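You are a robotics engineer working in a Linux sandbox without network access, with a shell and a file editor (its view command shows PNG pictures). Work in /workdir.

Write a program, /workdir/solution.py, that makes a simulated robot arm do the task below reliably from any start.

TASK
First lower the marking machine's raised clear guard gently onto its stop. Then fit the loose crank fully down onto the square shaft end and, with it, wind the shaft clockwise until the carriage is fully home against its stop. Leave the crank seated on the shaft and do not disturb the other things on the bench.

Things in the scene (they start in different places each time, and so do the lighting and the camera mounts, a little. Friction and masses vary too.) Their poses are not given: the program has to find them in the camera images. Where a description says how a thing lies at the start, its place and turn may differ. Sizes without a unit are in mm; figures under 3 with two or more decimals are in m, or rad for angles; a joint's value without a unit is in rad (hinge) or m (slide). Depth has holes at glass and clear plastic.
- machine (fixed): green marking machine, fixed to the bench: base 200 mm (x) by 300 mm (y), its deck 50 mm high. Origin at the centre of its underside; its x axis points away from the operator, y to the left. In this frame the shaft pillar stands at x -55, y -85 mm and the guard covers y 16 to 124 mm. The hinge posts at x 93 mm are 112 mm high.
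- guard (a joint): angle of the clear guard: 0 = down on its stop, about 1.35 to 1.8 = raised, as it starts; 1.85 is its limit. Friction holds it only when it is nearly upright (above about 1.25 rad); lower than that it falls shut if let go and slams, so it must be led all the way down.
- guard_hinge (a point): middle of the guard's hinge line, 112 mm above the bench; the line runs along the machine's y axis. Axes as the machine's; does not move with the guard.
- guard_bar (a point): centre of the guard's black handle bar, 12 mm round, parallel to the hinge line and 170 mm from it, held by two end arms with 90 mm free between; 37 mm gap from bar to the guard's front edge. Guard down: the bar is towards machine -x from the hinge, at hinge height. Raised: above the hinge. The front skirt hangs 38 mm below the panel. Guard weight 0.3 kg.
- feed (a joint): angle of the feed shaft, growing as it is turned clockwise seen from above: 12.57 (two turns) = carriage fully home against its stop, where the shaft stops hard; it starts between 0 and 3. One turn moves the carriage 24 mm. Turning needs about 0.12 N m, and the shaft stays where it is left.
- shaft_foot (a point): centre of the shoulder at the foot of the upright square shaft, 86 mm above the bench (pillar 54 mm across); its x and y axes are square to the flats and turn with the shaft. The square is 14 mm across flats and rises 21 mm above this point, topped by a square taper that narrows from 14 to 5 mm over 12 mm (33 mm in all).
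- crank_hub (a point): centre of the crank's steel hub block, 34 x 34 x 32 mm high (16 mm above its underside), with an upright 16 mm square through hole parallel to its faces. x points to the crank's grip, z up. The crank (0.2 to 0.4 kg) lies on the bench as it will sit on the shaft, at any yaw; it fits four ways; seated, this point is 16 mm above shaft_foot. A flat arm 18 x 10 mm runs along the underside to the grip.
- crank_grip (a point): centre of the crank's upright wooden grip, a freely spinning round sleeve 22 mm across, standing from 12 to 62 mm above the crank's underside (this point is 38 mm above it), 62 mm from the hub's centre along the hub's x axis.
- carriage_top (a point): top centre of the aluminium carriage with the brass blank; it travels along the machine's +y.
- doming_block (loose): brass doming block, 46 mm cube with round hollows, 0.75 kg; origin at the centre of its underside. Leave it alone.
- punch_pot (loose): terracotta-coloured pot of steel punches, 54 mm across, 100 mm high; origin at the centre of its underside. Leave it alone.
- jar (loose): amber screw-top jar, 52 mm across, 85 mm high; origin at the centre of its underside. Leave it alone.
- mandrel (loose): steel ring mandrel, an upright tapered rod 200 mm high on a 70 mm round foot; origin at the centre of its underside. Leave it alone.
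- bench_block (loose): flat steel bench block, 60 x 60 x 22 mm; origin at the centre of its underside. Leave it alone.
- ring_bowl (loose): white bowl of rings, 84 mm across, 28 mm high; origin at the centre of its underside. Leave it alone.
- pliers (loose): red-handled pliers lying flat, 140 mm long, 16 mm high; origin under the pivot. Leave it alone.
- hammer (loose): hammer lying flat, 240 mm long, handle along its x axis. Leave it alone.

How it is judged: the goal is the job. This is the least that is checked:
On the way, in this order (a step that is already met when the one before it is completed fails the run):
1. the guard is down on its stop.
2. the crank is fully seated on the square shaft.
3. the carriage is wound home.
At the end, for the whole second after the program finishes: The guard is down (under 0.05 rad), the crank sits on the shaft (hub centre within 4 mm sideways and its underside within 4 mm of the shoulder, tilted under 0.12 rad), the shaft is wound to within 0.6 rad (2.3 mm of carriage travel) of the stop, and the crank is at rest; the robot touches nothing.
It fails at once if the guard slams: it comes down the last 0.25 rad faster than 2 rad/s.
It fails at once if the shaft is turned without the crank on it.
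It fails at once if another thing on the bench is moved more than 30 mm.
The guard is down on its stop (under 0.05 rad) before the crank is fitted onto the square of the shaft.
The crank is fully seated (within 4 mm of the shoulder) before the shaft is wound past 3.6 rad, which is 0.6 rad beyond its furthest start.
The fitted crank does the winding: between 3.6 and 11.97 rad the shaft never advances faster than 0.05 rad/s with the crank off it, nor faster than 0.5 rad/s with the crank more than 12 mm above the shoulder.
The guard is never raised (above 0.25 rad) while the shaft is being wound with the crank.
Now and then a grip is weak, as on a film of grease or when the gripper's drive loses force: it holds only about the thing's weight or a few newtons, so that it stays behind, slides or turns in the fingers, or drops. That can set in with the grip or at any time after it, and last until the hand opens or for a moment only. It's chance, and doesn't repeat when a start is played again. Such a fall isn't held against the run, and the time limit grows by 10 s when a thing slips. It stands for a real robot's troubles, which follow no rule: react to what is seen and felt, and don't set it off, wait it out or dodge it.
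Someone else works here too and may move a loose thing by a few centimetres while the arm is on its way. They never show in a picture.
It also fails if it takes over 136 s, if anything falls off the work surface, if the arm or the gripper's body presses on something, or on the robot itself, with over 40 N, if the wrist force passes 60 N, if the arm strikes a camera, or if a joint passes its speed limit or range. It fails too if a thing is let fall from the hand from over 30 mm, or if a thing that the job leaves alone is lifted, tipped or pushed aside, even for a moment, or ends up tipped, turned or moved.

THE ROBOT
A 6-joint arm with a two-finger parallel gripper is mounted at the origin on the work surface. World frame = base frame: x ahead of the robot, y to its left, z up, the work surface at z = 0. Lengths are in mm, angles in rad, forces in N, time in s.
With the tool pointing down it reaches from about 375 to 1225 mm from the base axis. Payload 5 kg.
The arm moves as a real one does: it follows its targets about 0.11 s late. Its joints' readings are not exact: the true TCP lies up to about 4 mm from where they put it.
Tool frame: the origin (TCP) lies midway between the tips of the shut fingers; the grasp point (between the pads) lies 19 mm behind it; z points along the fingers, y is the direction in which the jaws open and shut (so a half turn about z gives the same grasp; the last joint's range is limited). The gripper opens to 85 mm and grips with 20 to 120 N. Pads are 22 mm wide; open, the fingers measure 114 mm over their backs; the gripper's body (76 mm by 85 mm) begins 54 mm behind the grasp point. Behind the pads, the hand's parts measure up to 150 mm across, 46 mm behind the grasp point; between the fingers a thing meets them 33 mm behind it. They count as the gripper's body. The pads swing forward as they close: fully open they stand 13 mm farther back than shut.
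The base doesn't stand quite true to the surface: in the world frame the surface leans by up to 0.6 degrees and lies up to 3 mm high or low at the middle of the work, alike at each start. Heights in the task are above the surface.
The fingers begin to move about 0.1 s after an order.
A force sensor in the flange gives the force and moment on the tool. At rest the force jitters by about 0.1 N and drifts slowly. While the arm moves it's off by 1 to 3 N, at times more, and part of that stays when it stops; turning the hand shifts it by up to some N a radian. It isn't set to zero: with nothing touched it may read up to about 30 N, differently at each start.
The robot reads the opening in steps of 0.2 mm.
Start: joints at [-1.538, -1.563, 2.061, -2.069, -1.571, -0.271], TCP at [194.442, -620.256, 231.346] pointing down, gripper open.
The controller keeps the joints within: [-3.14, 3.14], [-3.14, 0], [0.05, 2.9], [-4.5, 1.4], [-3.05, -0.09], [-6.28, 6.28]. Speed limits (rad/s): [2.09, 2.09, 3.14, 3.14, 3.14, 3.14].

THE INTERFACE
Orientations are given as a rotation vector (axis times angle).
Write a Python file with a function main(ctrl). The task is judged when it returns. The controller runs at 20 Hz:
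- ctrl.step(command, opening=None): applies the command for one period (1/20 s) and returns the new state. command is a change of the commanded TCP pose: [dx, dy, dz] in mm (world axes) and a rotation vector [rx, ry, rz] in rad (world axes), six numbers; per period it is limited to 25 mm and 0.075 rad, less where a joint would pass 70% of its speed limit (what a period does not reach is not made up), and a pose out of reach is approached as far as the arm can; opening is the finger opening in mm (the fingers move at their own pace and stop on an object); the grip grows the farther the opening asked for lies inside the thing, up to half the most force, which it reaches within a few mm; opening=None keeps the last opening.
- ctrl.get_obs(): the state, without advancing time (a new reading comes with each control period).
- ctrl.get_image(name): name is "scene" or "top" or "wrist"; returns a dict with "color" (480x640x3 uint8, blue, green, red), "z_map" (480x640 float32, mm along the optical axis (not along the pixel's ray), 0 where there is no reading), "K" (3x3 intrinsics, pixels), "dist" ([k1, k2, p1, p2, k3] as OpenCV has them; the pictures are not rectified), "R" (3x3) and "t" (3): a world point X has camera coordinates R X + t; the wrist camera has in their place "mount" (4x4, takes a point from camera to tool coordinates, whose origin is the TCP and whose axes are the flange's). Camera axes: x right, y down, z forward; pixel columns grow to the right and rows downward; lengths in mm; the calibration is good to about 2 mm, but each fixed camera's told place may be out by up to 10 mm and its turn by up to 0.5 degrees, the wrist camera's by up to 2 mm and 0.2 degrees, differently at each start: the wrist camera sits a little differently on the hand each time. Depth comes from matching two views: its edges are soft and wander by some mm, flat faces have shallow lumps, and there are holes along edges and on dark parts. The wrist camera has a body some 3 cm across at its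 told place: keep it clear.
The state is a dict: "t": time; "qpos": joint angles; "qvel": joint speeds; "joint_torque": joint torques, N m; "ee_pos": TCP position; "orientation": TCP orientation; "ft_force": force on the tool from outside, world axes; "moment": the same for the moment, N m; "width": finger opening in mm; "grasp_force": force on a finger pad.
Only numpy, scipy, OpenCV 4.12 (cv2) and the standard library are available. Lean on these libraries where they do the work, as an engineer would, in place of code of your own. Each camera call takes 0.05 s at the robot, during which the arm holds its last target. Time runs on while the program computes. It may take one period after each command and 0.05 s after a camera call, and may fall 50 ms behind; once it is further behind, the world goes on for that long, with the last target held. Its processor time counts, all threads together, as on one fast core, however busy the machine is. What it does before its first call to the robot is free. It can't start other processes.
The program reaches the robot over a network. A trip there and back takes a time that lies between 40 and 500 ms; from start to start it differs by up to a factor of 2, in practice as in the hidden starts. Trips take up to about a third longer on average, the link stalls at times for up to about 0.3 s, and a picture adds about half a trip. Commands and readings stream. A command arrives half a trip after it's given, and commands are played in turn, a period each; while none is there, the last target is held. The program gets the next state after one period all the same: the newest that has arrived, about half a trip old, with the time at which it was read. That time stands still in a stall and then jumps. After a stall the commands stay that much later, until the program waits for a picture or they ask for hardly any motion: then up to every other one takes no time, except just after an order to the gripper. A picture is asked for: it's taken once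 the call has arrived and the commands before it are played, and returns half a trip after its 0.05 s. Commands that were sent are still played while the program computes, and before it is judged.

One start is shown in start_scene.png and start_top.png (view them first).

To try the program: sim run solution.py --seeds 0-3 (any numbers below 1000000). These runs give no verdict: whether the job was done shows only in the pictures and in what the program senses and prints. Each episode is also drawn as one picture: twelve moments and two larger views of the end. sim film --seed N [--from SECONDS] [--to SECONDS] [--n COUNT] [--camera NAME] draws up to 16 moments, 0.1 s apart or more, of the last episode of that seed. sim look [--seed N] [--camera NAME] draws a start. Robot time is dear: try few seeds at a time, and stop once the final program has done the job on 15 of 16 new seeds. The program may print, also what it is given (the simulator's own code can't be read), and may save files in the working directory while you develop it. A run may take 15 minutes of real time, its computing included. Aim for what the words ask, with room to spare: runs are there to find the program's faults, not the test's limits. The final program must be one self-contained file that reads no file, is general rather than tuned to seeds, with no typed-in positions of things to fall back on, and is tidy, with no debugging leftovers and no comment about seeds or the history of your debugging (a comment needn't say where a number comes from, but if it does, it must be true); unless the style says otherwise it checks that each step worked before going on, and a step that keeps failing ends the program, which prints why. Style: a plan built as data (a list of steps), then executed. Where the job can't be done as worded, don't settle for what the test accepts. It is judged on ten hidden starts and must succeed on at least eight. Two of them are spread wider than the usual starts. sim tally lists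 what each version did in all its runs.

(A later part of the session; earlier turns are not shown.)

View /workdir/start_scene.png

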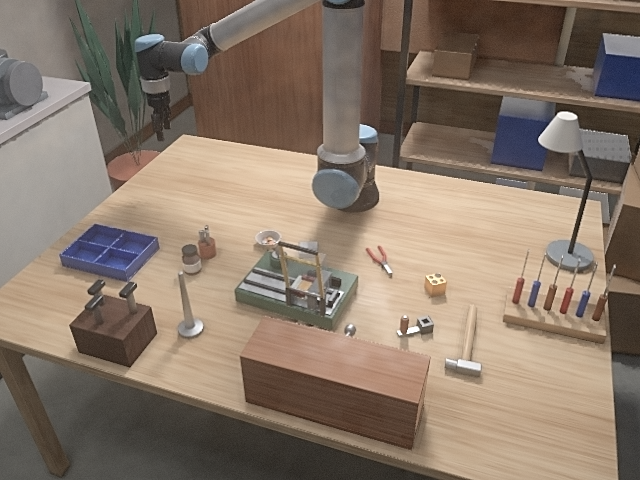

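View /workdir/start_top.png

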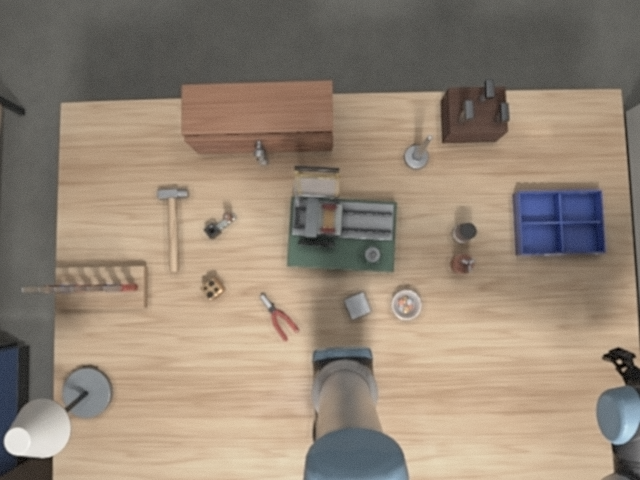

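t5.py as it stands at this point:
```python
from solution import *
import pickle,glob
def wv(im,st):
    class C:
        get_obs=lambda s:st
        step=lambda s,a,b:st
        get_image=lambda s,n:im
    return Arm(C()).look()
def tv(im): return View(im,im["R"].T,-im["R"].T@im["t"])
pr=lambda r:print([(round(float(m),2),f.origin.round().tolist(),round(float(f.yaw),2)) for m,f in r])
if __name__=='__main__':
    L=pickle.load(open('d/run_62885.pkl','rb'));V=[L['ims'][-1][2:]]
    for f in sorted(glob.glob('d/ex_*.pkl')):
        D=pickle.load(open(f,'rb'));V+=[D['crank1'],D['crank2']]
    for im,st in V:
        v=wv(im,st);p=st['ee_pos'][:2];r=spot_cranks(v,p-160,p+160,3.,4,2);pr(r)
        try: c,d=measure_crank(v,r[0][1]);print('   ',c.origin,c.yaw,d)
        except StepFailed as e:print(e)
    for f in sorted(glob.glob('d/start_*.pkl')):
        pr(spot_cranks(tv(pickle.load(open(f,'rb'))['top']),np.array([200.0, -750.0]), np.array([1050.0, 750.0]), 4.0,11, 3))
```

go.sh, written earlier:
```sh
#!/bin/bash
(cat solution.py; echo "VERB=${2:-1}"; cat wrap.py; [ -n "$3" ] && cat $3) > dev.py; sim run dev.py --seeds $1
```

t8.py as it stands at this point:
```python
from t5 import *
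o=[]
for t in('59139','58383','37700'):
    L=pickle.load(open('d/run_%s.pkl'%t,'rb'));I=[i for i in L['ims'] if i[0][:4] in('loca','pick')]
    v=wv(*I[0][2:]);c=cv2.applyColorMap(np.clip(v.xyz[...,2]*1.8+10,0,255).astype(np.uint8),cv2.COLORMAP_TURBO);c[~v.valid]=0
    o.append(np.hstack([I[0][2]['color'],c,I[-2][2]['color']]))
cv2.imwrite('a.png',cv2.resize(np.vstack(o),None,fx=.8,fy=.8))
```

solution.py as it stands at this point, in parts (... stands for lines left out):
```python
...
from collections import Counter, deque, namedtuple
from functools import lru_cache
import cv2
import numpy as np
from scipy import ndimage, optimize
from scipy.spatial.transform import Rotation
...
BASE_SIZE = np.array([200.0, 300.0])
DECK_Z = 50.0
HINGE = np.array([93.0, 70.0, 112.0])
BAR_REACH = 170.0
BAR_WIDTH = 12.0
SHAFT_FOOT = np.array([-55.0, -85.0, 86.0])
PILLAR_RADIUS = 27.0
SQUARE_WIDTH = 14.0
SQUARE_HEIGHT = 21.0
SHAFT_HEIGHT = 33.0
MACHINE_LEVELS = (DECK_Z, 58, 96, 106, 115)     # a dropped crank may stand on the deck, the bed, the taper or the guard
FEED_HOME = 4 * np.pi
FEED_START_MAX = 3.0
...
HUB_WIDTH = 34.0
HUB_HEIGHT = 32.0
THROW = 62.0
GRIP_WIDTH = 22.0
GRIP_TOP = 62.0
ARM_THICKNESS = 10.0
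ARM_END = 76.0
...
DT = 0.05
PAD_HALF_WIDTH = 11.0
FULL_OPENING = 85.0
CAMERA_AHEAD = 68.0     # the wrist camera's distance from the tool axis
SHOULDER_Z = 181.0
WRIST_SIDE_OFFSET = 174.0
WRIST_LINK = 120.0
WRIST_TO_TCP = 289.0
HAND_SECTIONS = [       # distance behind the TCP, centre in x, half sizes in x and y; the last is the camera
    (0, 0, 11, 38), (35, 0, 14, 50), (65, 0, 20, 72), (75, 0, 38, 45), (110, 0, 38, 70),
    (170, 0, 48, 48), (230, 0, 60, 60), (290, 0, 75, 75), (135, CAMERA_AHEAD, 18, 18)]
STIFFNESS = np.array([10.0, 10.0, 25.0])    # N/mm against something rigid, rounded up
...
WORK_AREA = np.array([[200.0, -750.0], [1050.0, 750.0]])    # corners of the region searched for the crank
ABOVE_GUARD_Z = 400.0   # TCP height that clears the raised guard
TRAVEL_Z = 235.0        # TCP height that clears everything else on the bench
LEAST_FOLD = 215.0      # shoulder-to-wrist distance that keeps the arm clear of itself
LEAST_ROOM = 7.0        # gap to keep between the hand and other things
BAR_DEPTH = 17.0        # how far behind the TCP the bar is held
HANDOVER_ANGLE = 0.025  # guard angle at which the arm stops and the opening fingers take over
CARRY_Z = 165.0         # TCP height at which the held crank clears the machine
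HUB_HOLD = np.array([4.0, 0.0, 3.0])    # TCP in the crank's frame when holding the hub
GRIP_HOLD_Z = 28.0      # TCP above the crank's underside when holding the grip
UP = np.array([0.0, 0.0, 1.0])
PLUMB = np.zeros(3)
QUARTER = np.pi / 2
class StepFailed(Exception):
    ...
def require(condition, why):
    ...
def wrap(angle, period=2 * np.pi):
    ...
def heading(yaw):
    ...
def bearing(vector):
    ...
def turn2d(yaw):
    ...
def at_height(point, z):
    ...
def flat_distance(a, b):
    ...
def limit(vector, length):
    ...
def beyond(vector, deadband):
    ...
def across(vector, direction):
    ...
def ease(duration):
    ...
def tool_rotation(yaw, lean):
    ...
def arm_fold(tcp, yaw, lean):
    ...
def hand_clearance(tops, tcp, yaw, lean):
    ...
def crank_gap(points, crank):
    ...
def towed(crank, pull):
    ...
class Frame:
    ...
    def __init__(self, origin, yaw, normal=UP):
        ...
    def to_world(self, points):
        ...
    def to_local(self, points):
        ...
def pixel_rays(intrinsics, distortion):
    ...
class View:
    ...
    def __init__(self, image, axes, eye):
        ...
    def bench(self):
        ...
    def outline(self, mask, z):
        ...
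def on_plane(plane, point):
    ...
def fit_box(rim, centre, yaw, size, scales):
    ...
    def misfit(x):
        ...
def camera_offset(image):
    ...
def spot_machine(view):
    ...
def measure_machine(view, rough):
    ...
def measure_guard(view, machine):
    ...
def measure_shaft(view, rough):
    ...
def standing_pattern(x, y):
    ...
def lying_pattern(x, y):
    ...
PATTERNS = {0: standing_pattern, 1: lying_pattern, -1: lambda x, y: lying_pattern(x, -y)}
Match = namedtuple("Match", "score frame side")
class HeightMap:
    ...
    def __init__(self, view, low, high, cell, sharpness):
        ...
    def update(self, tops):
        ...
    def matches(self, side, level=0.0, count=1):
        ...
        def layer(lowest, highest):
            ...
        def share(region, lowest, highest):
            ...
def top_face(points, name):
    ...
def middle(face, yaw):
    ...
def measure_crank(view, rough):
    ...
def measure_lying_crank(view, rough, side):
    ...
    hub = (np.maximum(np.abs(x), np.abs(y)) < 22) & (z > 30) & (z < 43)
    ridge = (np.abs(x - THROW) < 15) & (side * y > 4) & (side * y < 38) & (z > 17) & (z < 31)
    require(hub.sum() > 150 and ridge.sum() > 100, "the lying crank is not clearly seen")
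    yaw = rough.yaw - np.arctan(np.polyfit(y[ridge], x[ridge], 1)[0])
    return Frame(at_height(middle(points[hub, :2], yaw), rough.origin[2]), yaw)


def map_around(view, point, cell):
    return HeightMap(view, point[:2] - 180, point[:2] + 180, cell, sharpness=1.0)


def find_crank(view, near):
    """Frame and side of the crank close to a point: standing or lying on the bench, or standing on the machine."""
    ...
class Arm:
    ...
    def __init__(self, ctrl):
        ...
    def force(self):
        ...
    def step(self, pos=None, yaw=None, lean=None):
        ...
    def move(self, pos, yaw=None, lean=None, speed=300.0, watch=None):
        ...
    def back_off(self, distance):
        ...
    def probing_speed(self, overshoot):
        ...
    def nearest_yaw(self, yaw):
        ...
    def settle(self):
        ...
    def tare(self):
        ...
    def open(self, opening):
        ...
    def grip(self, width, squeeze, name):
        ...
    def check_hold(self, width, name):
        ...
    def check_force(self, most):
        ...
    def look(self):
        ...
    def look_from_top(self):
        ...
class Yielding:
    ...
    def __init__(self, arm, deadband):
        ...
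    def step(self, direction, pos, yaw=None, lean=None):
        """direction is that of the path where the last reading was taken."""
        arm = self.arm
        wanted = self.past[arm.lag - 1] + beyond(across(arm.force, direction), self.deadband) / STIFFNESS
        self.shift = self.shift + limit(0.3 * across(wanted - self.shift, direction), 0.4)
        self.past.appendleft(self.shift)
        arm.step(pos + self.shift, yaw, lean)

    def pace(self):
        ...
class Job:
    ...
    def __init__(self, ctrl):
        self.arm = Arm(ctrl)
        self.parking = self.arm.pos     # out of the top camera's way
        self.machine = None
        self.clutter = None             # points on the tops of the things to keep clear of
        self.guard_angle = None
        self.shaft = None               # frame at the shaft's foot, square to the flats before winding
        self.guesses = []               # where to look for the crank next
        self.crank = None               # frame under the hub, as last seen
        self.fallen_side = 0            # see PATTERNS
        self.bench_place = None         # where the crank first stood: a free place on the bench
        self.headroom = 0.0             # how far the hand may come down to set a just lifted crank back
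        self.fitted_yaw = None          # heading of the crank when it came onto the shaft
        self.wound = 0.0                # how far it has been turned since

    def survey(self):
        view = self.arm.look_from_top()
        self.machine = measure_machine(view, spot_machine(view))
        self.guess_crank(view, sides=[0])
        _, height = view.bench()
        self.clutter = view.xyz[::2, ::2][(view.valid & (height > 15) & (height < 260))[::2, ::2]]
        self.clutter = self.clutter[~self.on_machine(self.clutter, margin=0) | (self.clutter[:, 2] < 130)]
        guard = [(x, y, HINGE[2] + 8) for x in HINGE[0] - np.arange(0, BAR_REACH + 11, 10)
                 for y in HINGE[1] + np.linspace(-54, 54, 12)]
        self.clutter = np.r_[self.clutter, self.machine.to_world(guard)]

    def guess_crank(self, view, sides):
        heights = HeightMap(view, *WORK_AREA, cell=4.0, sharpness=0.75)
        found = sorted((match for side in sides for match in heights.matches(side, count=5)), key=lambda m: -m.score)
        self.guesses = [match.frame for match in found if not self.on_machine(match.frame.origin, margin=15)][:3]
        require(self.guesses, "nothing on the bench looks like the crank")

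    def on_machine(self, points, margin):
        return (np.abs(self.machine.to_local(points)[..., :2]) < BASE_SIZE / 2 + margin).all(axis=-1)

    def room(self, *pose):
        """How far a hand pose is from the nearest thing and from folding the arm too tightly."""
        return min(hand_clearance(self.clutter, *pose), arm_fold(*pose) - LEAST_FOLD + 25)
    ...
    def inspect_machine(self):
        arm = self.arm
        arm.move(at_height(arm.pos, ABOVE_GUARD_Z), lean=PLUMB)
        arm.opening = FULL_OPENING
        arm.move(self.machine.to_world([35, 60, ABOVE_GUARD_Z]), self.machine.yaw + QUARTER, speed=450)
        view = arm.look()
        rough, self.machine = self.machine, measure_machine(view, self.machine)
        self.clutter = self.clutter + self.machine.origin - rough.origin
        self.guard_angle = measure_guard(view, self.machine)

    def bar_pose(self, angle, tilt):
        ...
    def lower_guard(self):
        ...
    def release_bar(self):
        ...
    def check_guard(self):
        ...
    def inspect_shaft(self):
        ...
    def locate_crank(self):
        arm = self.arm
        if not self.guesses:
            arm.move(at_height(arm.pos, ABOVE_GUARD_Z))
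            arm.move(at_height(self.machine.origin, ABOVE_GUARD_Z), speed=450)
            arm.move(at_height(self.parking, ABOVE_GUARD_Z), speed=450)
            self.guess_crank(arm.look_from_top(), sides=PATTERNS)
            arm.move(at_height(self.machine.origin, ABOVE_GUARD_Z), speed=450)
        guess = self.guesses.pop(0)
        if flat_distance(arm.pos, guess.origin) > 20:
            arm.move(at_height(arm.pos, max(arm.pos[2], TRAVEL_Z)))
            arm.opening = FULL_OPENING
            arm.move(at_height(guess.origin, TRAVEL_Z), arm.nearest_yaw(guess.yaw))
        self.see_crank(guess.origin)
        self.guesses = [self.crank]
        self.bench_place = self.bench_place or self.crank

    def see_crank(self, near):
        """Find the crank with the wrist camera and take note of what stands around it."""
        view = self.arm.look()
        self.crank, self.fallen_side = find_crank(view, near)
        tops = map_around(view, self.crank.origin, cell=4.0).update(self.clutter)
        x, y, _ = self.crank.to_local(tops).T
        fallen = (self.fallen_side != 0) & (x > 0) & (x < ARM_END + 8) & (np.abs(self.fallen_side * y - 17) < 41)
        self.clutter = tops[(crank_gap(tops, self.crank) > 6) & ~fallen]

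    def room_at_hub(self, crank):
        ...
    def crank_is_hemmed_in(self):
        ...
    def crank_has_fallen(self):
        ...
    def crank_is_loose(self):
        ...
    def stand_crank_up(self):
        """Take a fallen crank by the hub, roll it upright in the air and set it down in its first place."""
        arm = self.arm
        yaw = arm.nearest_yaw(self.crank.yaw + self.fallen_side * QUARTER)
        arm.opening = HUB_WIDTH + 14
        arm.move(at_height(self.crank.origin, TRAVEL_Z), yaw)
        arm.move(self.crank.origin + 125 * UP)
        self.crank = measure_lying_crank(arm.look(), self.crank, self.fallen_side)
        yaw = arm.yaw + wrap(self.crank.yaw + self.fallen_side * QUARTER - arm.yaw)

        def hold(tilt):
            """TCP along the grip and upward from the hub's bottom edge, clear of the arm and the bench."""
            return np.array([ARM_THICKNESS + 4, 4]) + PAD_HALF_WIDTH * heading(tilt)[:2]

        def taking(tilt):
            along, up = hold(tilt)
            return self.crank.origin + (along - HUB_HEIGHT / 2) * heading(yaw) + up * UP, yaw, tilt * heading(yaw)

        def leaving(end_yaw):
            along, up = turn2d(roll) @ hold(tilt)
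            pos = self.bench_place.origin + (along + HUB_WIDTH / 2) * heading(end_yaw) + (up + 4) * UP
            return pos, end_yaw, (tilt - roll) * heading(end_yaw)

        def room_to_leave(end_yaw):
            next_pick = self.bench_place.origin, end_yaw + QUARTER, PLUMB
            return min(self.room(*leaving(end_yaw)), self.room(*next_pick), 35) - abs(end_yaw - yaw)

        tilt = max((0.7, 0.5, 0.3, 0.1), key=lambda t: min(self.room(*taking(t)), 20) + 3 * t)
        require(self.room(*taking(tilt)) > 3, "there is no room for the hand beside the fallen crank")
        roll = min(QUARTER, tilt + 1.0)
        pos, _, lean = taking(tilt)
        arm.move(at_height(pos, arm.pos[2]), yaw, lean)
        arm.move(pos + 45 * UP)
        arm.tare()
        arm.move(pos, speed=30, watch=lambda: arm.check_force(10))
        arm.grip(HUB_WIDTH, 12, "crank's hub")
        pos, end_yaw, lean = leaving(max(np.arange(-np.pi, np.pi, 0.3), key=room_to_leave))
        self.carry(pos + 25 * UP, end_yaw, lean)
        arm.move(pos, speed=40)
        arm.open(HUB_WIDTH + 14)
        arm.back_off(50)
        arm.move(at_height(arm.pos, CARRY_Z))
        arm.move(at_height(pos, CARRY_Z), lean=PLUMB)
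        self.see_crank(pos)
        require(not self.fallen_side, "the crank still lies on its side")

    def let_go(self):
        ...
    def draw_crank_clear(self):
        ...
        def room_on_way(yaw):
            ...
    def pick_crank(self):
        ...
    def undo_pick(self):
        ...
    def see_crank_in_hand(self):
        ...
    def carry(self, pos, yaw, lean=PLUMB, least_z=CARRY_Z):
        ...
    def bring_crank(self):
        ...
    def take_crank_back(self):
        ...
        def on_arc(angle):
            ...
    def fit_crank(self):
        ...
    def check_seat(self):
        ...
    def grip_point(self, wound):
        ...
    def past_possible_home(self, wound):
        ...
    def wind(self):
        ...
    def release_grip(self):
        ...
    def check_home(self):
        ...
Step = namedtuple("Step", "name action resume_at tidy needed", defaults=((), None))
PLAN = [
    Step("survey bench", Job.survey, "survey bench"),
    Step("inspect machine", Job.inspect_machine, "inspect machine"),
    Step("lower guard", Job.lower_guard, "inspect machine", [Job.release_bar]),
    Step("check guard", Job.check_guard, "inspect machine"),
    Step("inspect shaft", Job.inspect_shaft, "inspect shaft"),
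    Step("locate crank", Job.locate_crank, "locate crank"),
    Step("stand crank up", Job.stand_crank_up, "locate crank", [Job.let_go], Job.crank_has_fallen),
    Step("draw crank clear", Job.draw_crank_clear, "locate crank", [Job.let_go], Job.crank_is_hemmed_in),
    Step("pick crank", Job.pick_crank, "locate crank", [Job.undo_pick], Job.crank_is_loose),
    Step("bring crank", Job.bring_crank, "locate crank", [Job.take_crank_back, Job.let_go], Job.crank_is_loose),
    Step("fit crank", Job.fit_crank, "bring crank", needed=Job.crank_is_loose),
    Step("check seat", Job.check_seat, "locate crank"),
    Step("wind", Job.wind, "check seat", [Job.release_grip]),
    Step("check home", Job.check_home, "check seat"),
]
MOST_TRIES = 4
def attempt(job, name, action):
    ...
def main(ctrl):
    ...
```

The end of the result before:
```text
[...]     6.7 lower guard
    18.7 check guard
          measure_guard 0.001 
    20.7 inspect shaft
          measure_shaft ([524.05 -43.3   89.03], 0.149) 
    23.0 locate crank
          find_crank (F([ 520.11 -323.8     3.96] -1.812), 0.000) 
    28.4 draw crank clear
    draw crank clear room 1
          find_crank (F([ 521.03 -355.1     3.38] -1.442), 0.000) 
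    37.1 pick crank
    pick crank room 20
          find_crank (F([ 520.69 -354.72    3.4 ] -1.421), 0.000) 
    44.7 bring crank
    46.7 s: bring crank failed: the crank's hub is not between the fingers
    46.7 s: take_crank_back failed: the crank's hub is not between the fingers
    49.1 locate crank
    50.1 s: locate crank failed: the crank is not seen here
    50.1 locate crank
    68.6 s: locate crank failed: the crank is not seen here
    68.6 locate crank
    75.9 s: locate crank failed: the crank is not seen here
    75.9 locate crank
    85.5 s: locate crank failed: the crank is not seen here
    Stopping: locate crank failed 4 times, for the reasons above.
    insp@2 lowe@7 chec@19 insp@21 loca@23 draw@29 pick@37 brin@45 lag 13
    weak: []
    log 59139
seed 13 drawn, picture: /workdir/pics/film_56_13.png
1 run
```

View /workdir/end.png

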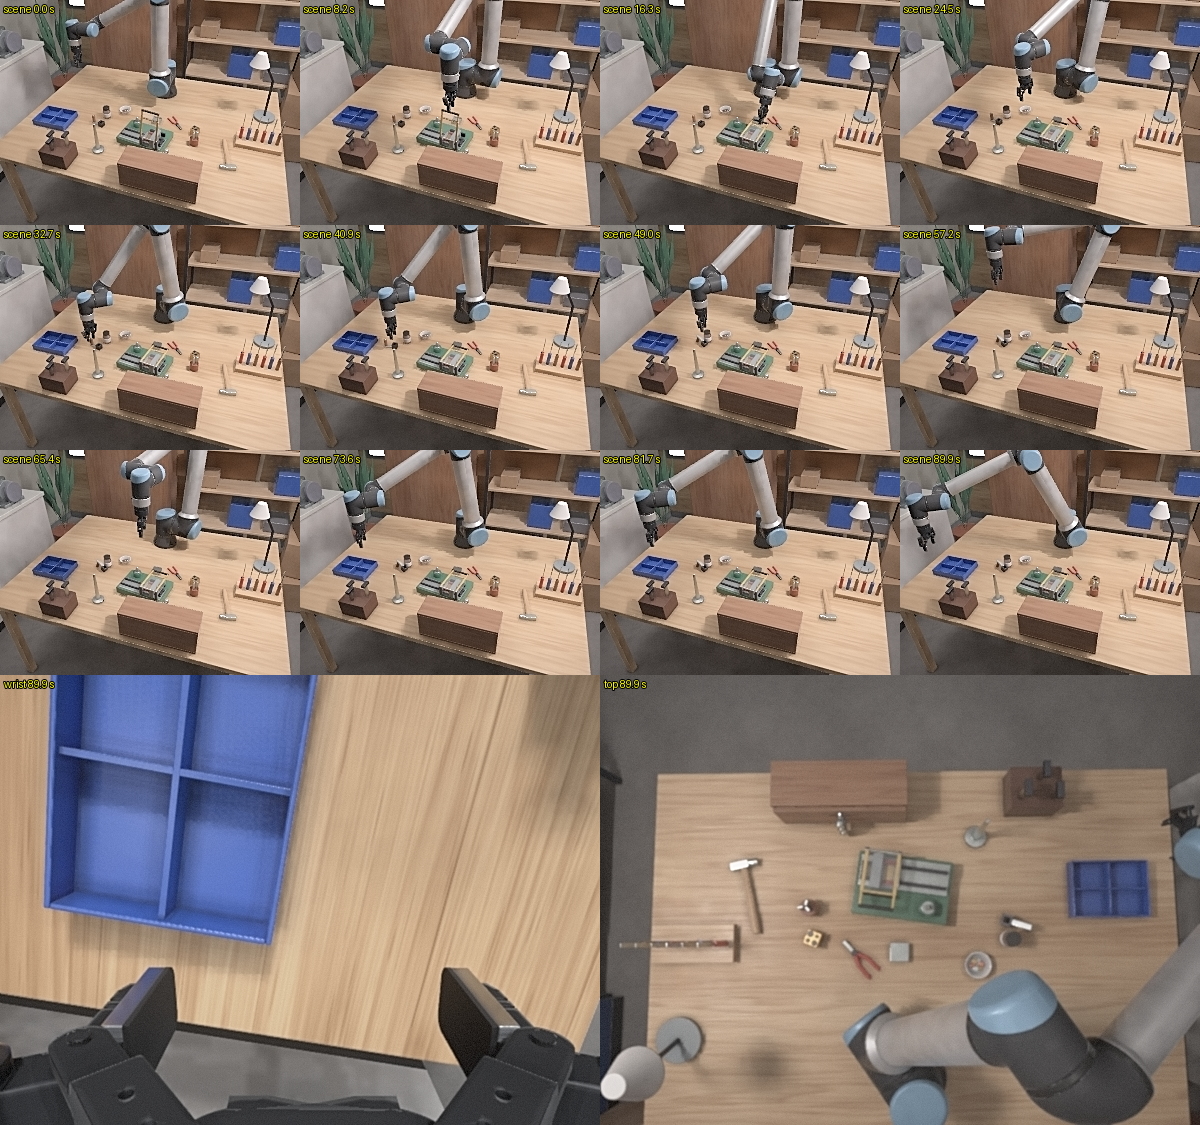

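```bash
cd /workdir; cat > t8.py <<'E'
from t5 import *
L=pickle.load(open('d/run_59139.pkl','rb'));I=[i for i in L['ims'] if i[0][:4] in('loca')]
v=wv(*I[1][2:]);c=cv2.applyColorMap(np.clip(v.xyz[...,2]*2.5+10,0,255).astype(np.uint8),cv2.COLORMAP_TURBO);c[~v.valid]=0
cv2.imwrite('a.png',np.hstack([v.color,c]))
E
python3 t8.py; cp d/run_59139.pkl d/upside.pkl
(cat inj.py; echo "_wrapstep('bring crank',24,34.7,8);del PLAN[-4:];MOST_TRIES=2") > i1.py; ./go.sh 14-15 1 i1.py | grep -v measure_[mgs]
```

View /workdir/a.png

```text
seed 14: ran (54.86 s, 4.25 s of it while the program computed)
  peaks (forces smoothed over 0.04 s; joint_speed as a share of its limit): {'wrist_N': 8.96, 'joint_speed': 0.37}
  printed:
    0.0 survey bench
    0.0 inspect machine
    7.2 lower guard
    20.1 check guard
    22.2 inspect shaft
    24.4 locate crank
          find_crank (F([ 480.96 -381.19    3.62] -1.907), 0.000) 
    30.6 pick crank
    pick crank room 23
          find_crank (F([ 480.66 -381.06    3.28] -1.888), 0.000) 
    37.1 bring crank
    39.4 s: bring crank failed: the crank's hub is not between the fingers
    39.4 s: take_crank_back failed: the crank's hub is not between the fingers
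    41.6 locate crank
          measure_lying_crank F([ 463.48 -255.12    3.4 ] 6.043) 
          find_crank (F([ 463.48 -255.12    3.4 ] 6.043), -1.000) 
    42.8 stand crank up
          measure_lying_crank F([ 462.45 -254.76    3.4 ] 6.036) 
    46.5 s: stand crank up failed: there is no room for the hand beside the fallen crank
    47.7 locate crank
          measure_lying_crank F([ 461.95 -254.83    3.41] 6.042) 
          find_crank (F([ 461.95 -254.83    3.41] 6.042), -1.000) 
    48.7 stand crank up
          measure_lying_crank F([ 462.37 -254.69    3.41] 6.052) 
    52.0 s: stand crank up failed: there is no room for the hand beside the fallen crank
    Stopping: stand crank up failed 2 times, for the reasons above.
    insp@2 lowe@7 chec@20 insp@22 loca@24 pick@31 brin@37 stan@44 lag 12
    weak: []
    log 26611
seed 15: ran (69.92 s, 3.42 s of it while the program computed)
  peaks (forces smoothed over 0.04 s; joint_speed as a share of its limit): {'wrist_N': 9.39, 'joint_speed': 0.48}
  printed:
    0.0 survey bench
    0.0 inspect machine
    6.1 lower guard
    18.2 check guard
    19.9 inspect shaft
    21.9 locate crank
          find_crank (F([ 530.41 -322.12    4.88] 2.577), 0.000) 
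    25.0 pick crank
    pick crank room 40
          find_crank (F([ 530.35 -321.55    4.18] 2.576), 0.000) 
    30.8 bring crank
    32.8 s: bring crank failed: the crank's hub is not between the fingers
    32.8 s: take_crank_back failed: the crank's hub is not between the fingers
    34.7 locate crank
          measure_lying_crank F([ 511.97 -266.13    5.51] 1.630) 
          find_crank (F([ 511.97 -266.13    5.51] 1.630), 1.000) 
    35.7 stand crank up
          measure_lying_crank F([ 512.66 -266.48    5.51] 1.611) 
    55.3 s: stand crank up failed: hub and grip do not make a standing crank
    56.3 locate crank
          find_crank (F([ 532.54 -317.09    4.79] -0.786), 0.000) 
    57.1 pick crank
    pick crank room 40
          find_crank (F([ 533.89 -317.81    4.19] -0.809), 0.000) 
    64.9 bring crank
    Done: guard down, crank seated, carriage home.
    insp@1 lowe@6 chec@18 insp@20 loca@22 pick@25 brin@31 stan@37 lag 9
    weak: []
    log 52745
seed 14 drawn, picture: /workdir/pics/film_58_14.png
seed 15 drawn, picture: /workdir/pics/film_58_15.png
2 run
```

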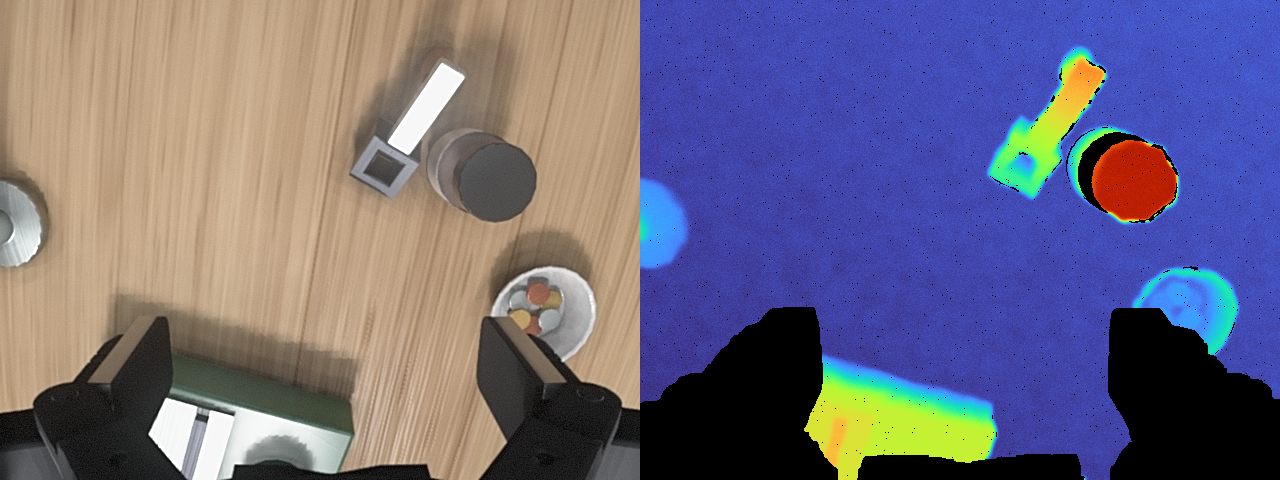

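```bash
cd /workdir; python3 - <<'E'
s=open('solution.py').read()
def between(a,b,new):
    global s
    i=s.index(a);j=s.index(b,i) if b else len(s);s=s[:i]+new+s[j:]
def rep(a,b):
    global s
    assert a in s,a
    s=s.replace(a,b)
rep("        self.guess_crank(view, sides=[0])\n","""        self.first_map = map_bench(view)
        matches = self.first_map.matches(side=0, count=5)
        self.guesses = [match.frame for match in matches if not self.on_machine(match.frame.origin, margin=15)][:3]
        require(self.guesses, "nothing on the bench looks like the crank")
""")
between("    def guess_crank","    def on_machine","")
rep("def map_around","""def map_bench(view):
    return HeightMap(view, *WORK_AREA, cell=4.0, sharpness=0.75)


def map_around""")
between("        arm = self.arm\n        if not self.guesses:","        guess = self.guesses.pop","""        arm = self.arm
        if not self.guesses:
            self.search_from_top()
""")
rep("    def see_crank(self",'''    def search_from_top(self):
        """Move aside and take the largest new thing on the bench for the lost crank."""
        arm = self.arm
        for point in (arm.pos, self.machine.origin, self.parking):
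            arm.move(at_height(point, ABOVE_GUARD_Z), speed=450)
        before, now = self.first_map, map_bench(arm.look_from_top())
        new = (before.seen > 0) & (before.grid < 8) & (now.grid > 16) & (now.grid < 90)
        labels, count = ndimage.label(ndimage.binary_opening(new))
        require(count, "the crank is nowhere to be seen")
        cells = np.argwhere(labels == np.bincount(labels[labels > 0]).argmax())
        self.guesses = [Frame(on_plane(now.plane, now.low + cells.mean(axis=0) * now.cell), arm.yaw)]
        arm.move(at_height(self.machine.origin, ABOVE_GUARD_Z), speed=450)

    def see_crank(self''')
rep("        self.clutter = None ","        self.first_map = None           # heights on the bench at the start\n        self.clutter = None ")
rep("""        arm.move(at_height(arm.pos, CARRY_Z))
        arm.move(at_height(pos, CARRY_Z), lean=PLUMB)
""","""        arm.move(at_height(arm.pos, CARRY_Z))
        arm.opening = FULL_OPENING
        arm.move(at_height(pos, TRAVEL_Z), lean=PLUMB)
""")
open('solution.py','w').write(s)
E
cat > t8.py <<'E'
from t5 import *
o=[]
for t in('26611','52745'):
    L=pickle.load(open('d/run_%s.pkl'%t,'rb'));I=[i for i in L['ims'] if i[0][:4] in('stan')]
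    v=wv(*I[-1][2:]);c=cv2.applyColorMap(np.clip(v.xyz[...,2]*2.5+10,0,255).astype(np.uint8),cv2.COLORMAP_TURBO);c[~v.valid]=0;o+=[v.color,c]
cv2.imwrite('a.png',cv2.resize(np.hstack(o),None,fx=.7,fy=.7))
E
python3 t8.py
(cat inj.py; cat <<'E'
_wrapstep('wind',130,34,25)
_see=Job.see_crank_in_hand;_n=[0]
def see(self):
    r=_see(self);print('in hand',r)
    if self.arm.pos[2]>100 and not _n[0]:_n[0]=1;return 20,0
    return r
Job.see_crank_in_hand=see
E
) > i1.py; ./go.sh 11-12 0 i1.py
```

View /workdir/a.png

```text
seed 11: ran (98.75 s, 2.83 s of it while the program computed)
  peaks (forces smoothed over 0.04 s; joint_speed as a share of its limit): {'wrist_N': 21.61, 'joint_speed': 0.4}
  printed:
    pick crank room 23
    29.4 s: pick crank failed: the crank's hub is not where it should be
    pick crank room 27
    in hand (np.float64(0.8895870955808949), np.float32(0.0029550984))
    in hand (np.float64(0.8974658381133578), np.float32(0.002726401))
    39.7 s: bring crank failed: the crank has slipped in the fingers
    pick crank room 23
    in hand (np.float64(0.9221548476408121), np.float32(0.0024058435))
    in hand (np.float64(0.9144242314657332), np.float32(0.0025747975))
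    79.3 s: wind failed: the crank's grip is not between the fingers
    Done: guard down, crank seated, carriage home.
    wound 9.94 end-vs-machine 0.161 seat [0.02 0.39 0.06] guard -0.000
    insp@1 lowe@6 chec@18 insp@19 loca@21 pick@24 brin@37 fit@60 chec@71 wind@72 chec@96 lag 9
    weak: ['pick crank 28.2-29.5 19N']
    log 60346
seed 12: ran (109.33 s, 2.25 s of it while the program computed)
  peaks (forces smoothed over 0.04 s; joint_speed as a share of its limit): {'wrist_N': 32.12, 'joint_speed': 0.42}
  printed:
    pick crank room 18
    in hand (np.float64(0.9758140452074296), np.float32(0.0038094674))
    in hand (np.float64(1.1078742483953181), np.float32(0.0044447375))
    37.4 s: bring crank failed: the crank has slipped in the fingers
    pick crank room 13
    in hand (np.float64(1.113197511296847), np.float32(0.0044246796))
    in hand (np.float64(1.2284121681852953), np.float32(0.0039008355))
    83.1 s: wind failed: the crank's grip is not between the fingers
    Done: guard down, crank seated, carriage home.
    wound 12.03 end-vs-machine 0.161 seat [-1.16  0.11  0.16] guard -0.002
    insp@1 lowe@6 chec@18 insp@20 loca@22 pick@27 brin@33 fit@61 chec@74 wind@76 chec@106 lag 11
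    weak: []
    log 37700
seed 11 drawn, picture: /workdir/pics/film_60_11.png
seed 12 drawn, picture: /workdir/pics/film_60_12.png
2 run
```

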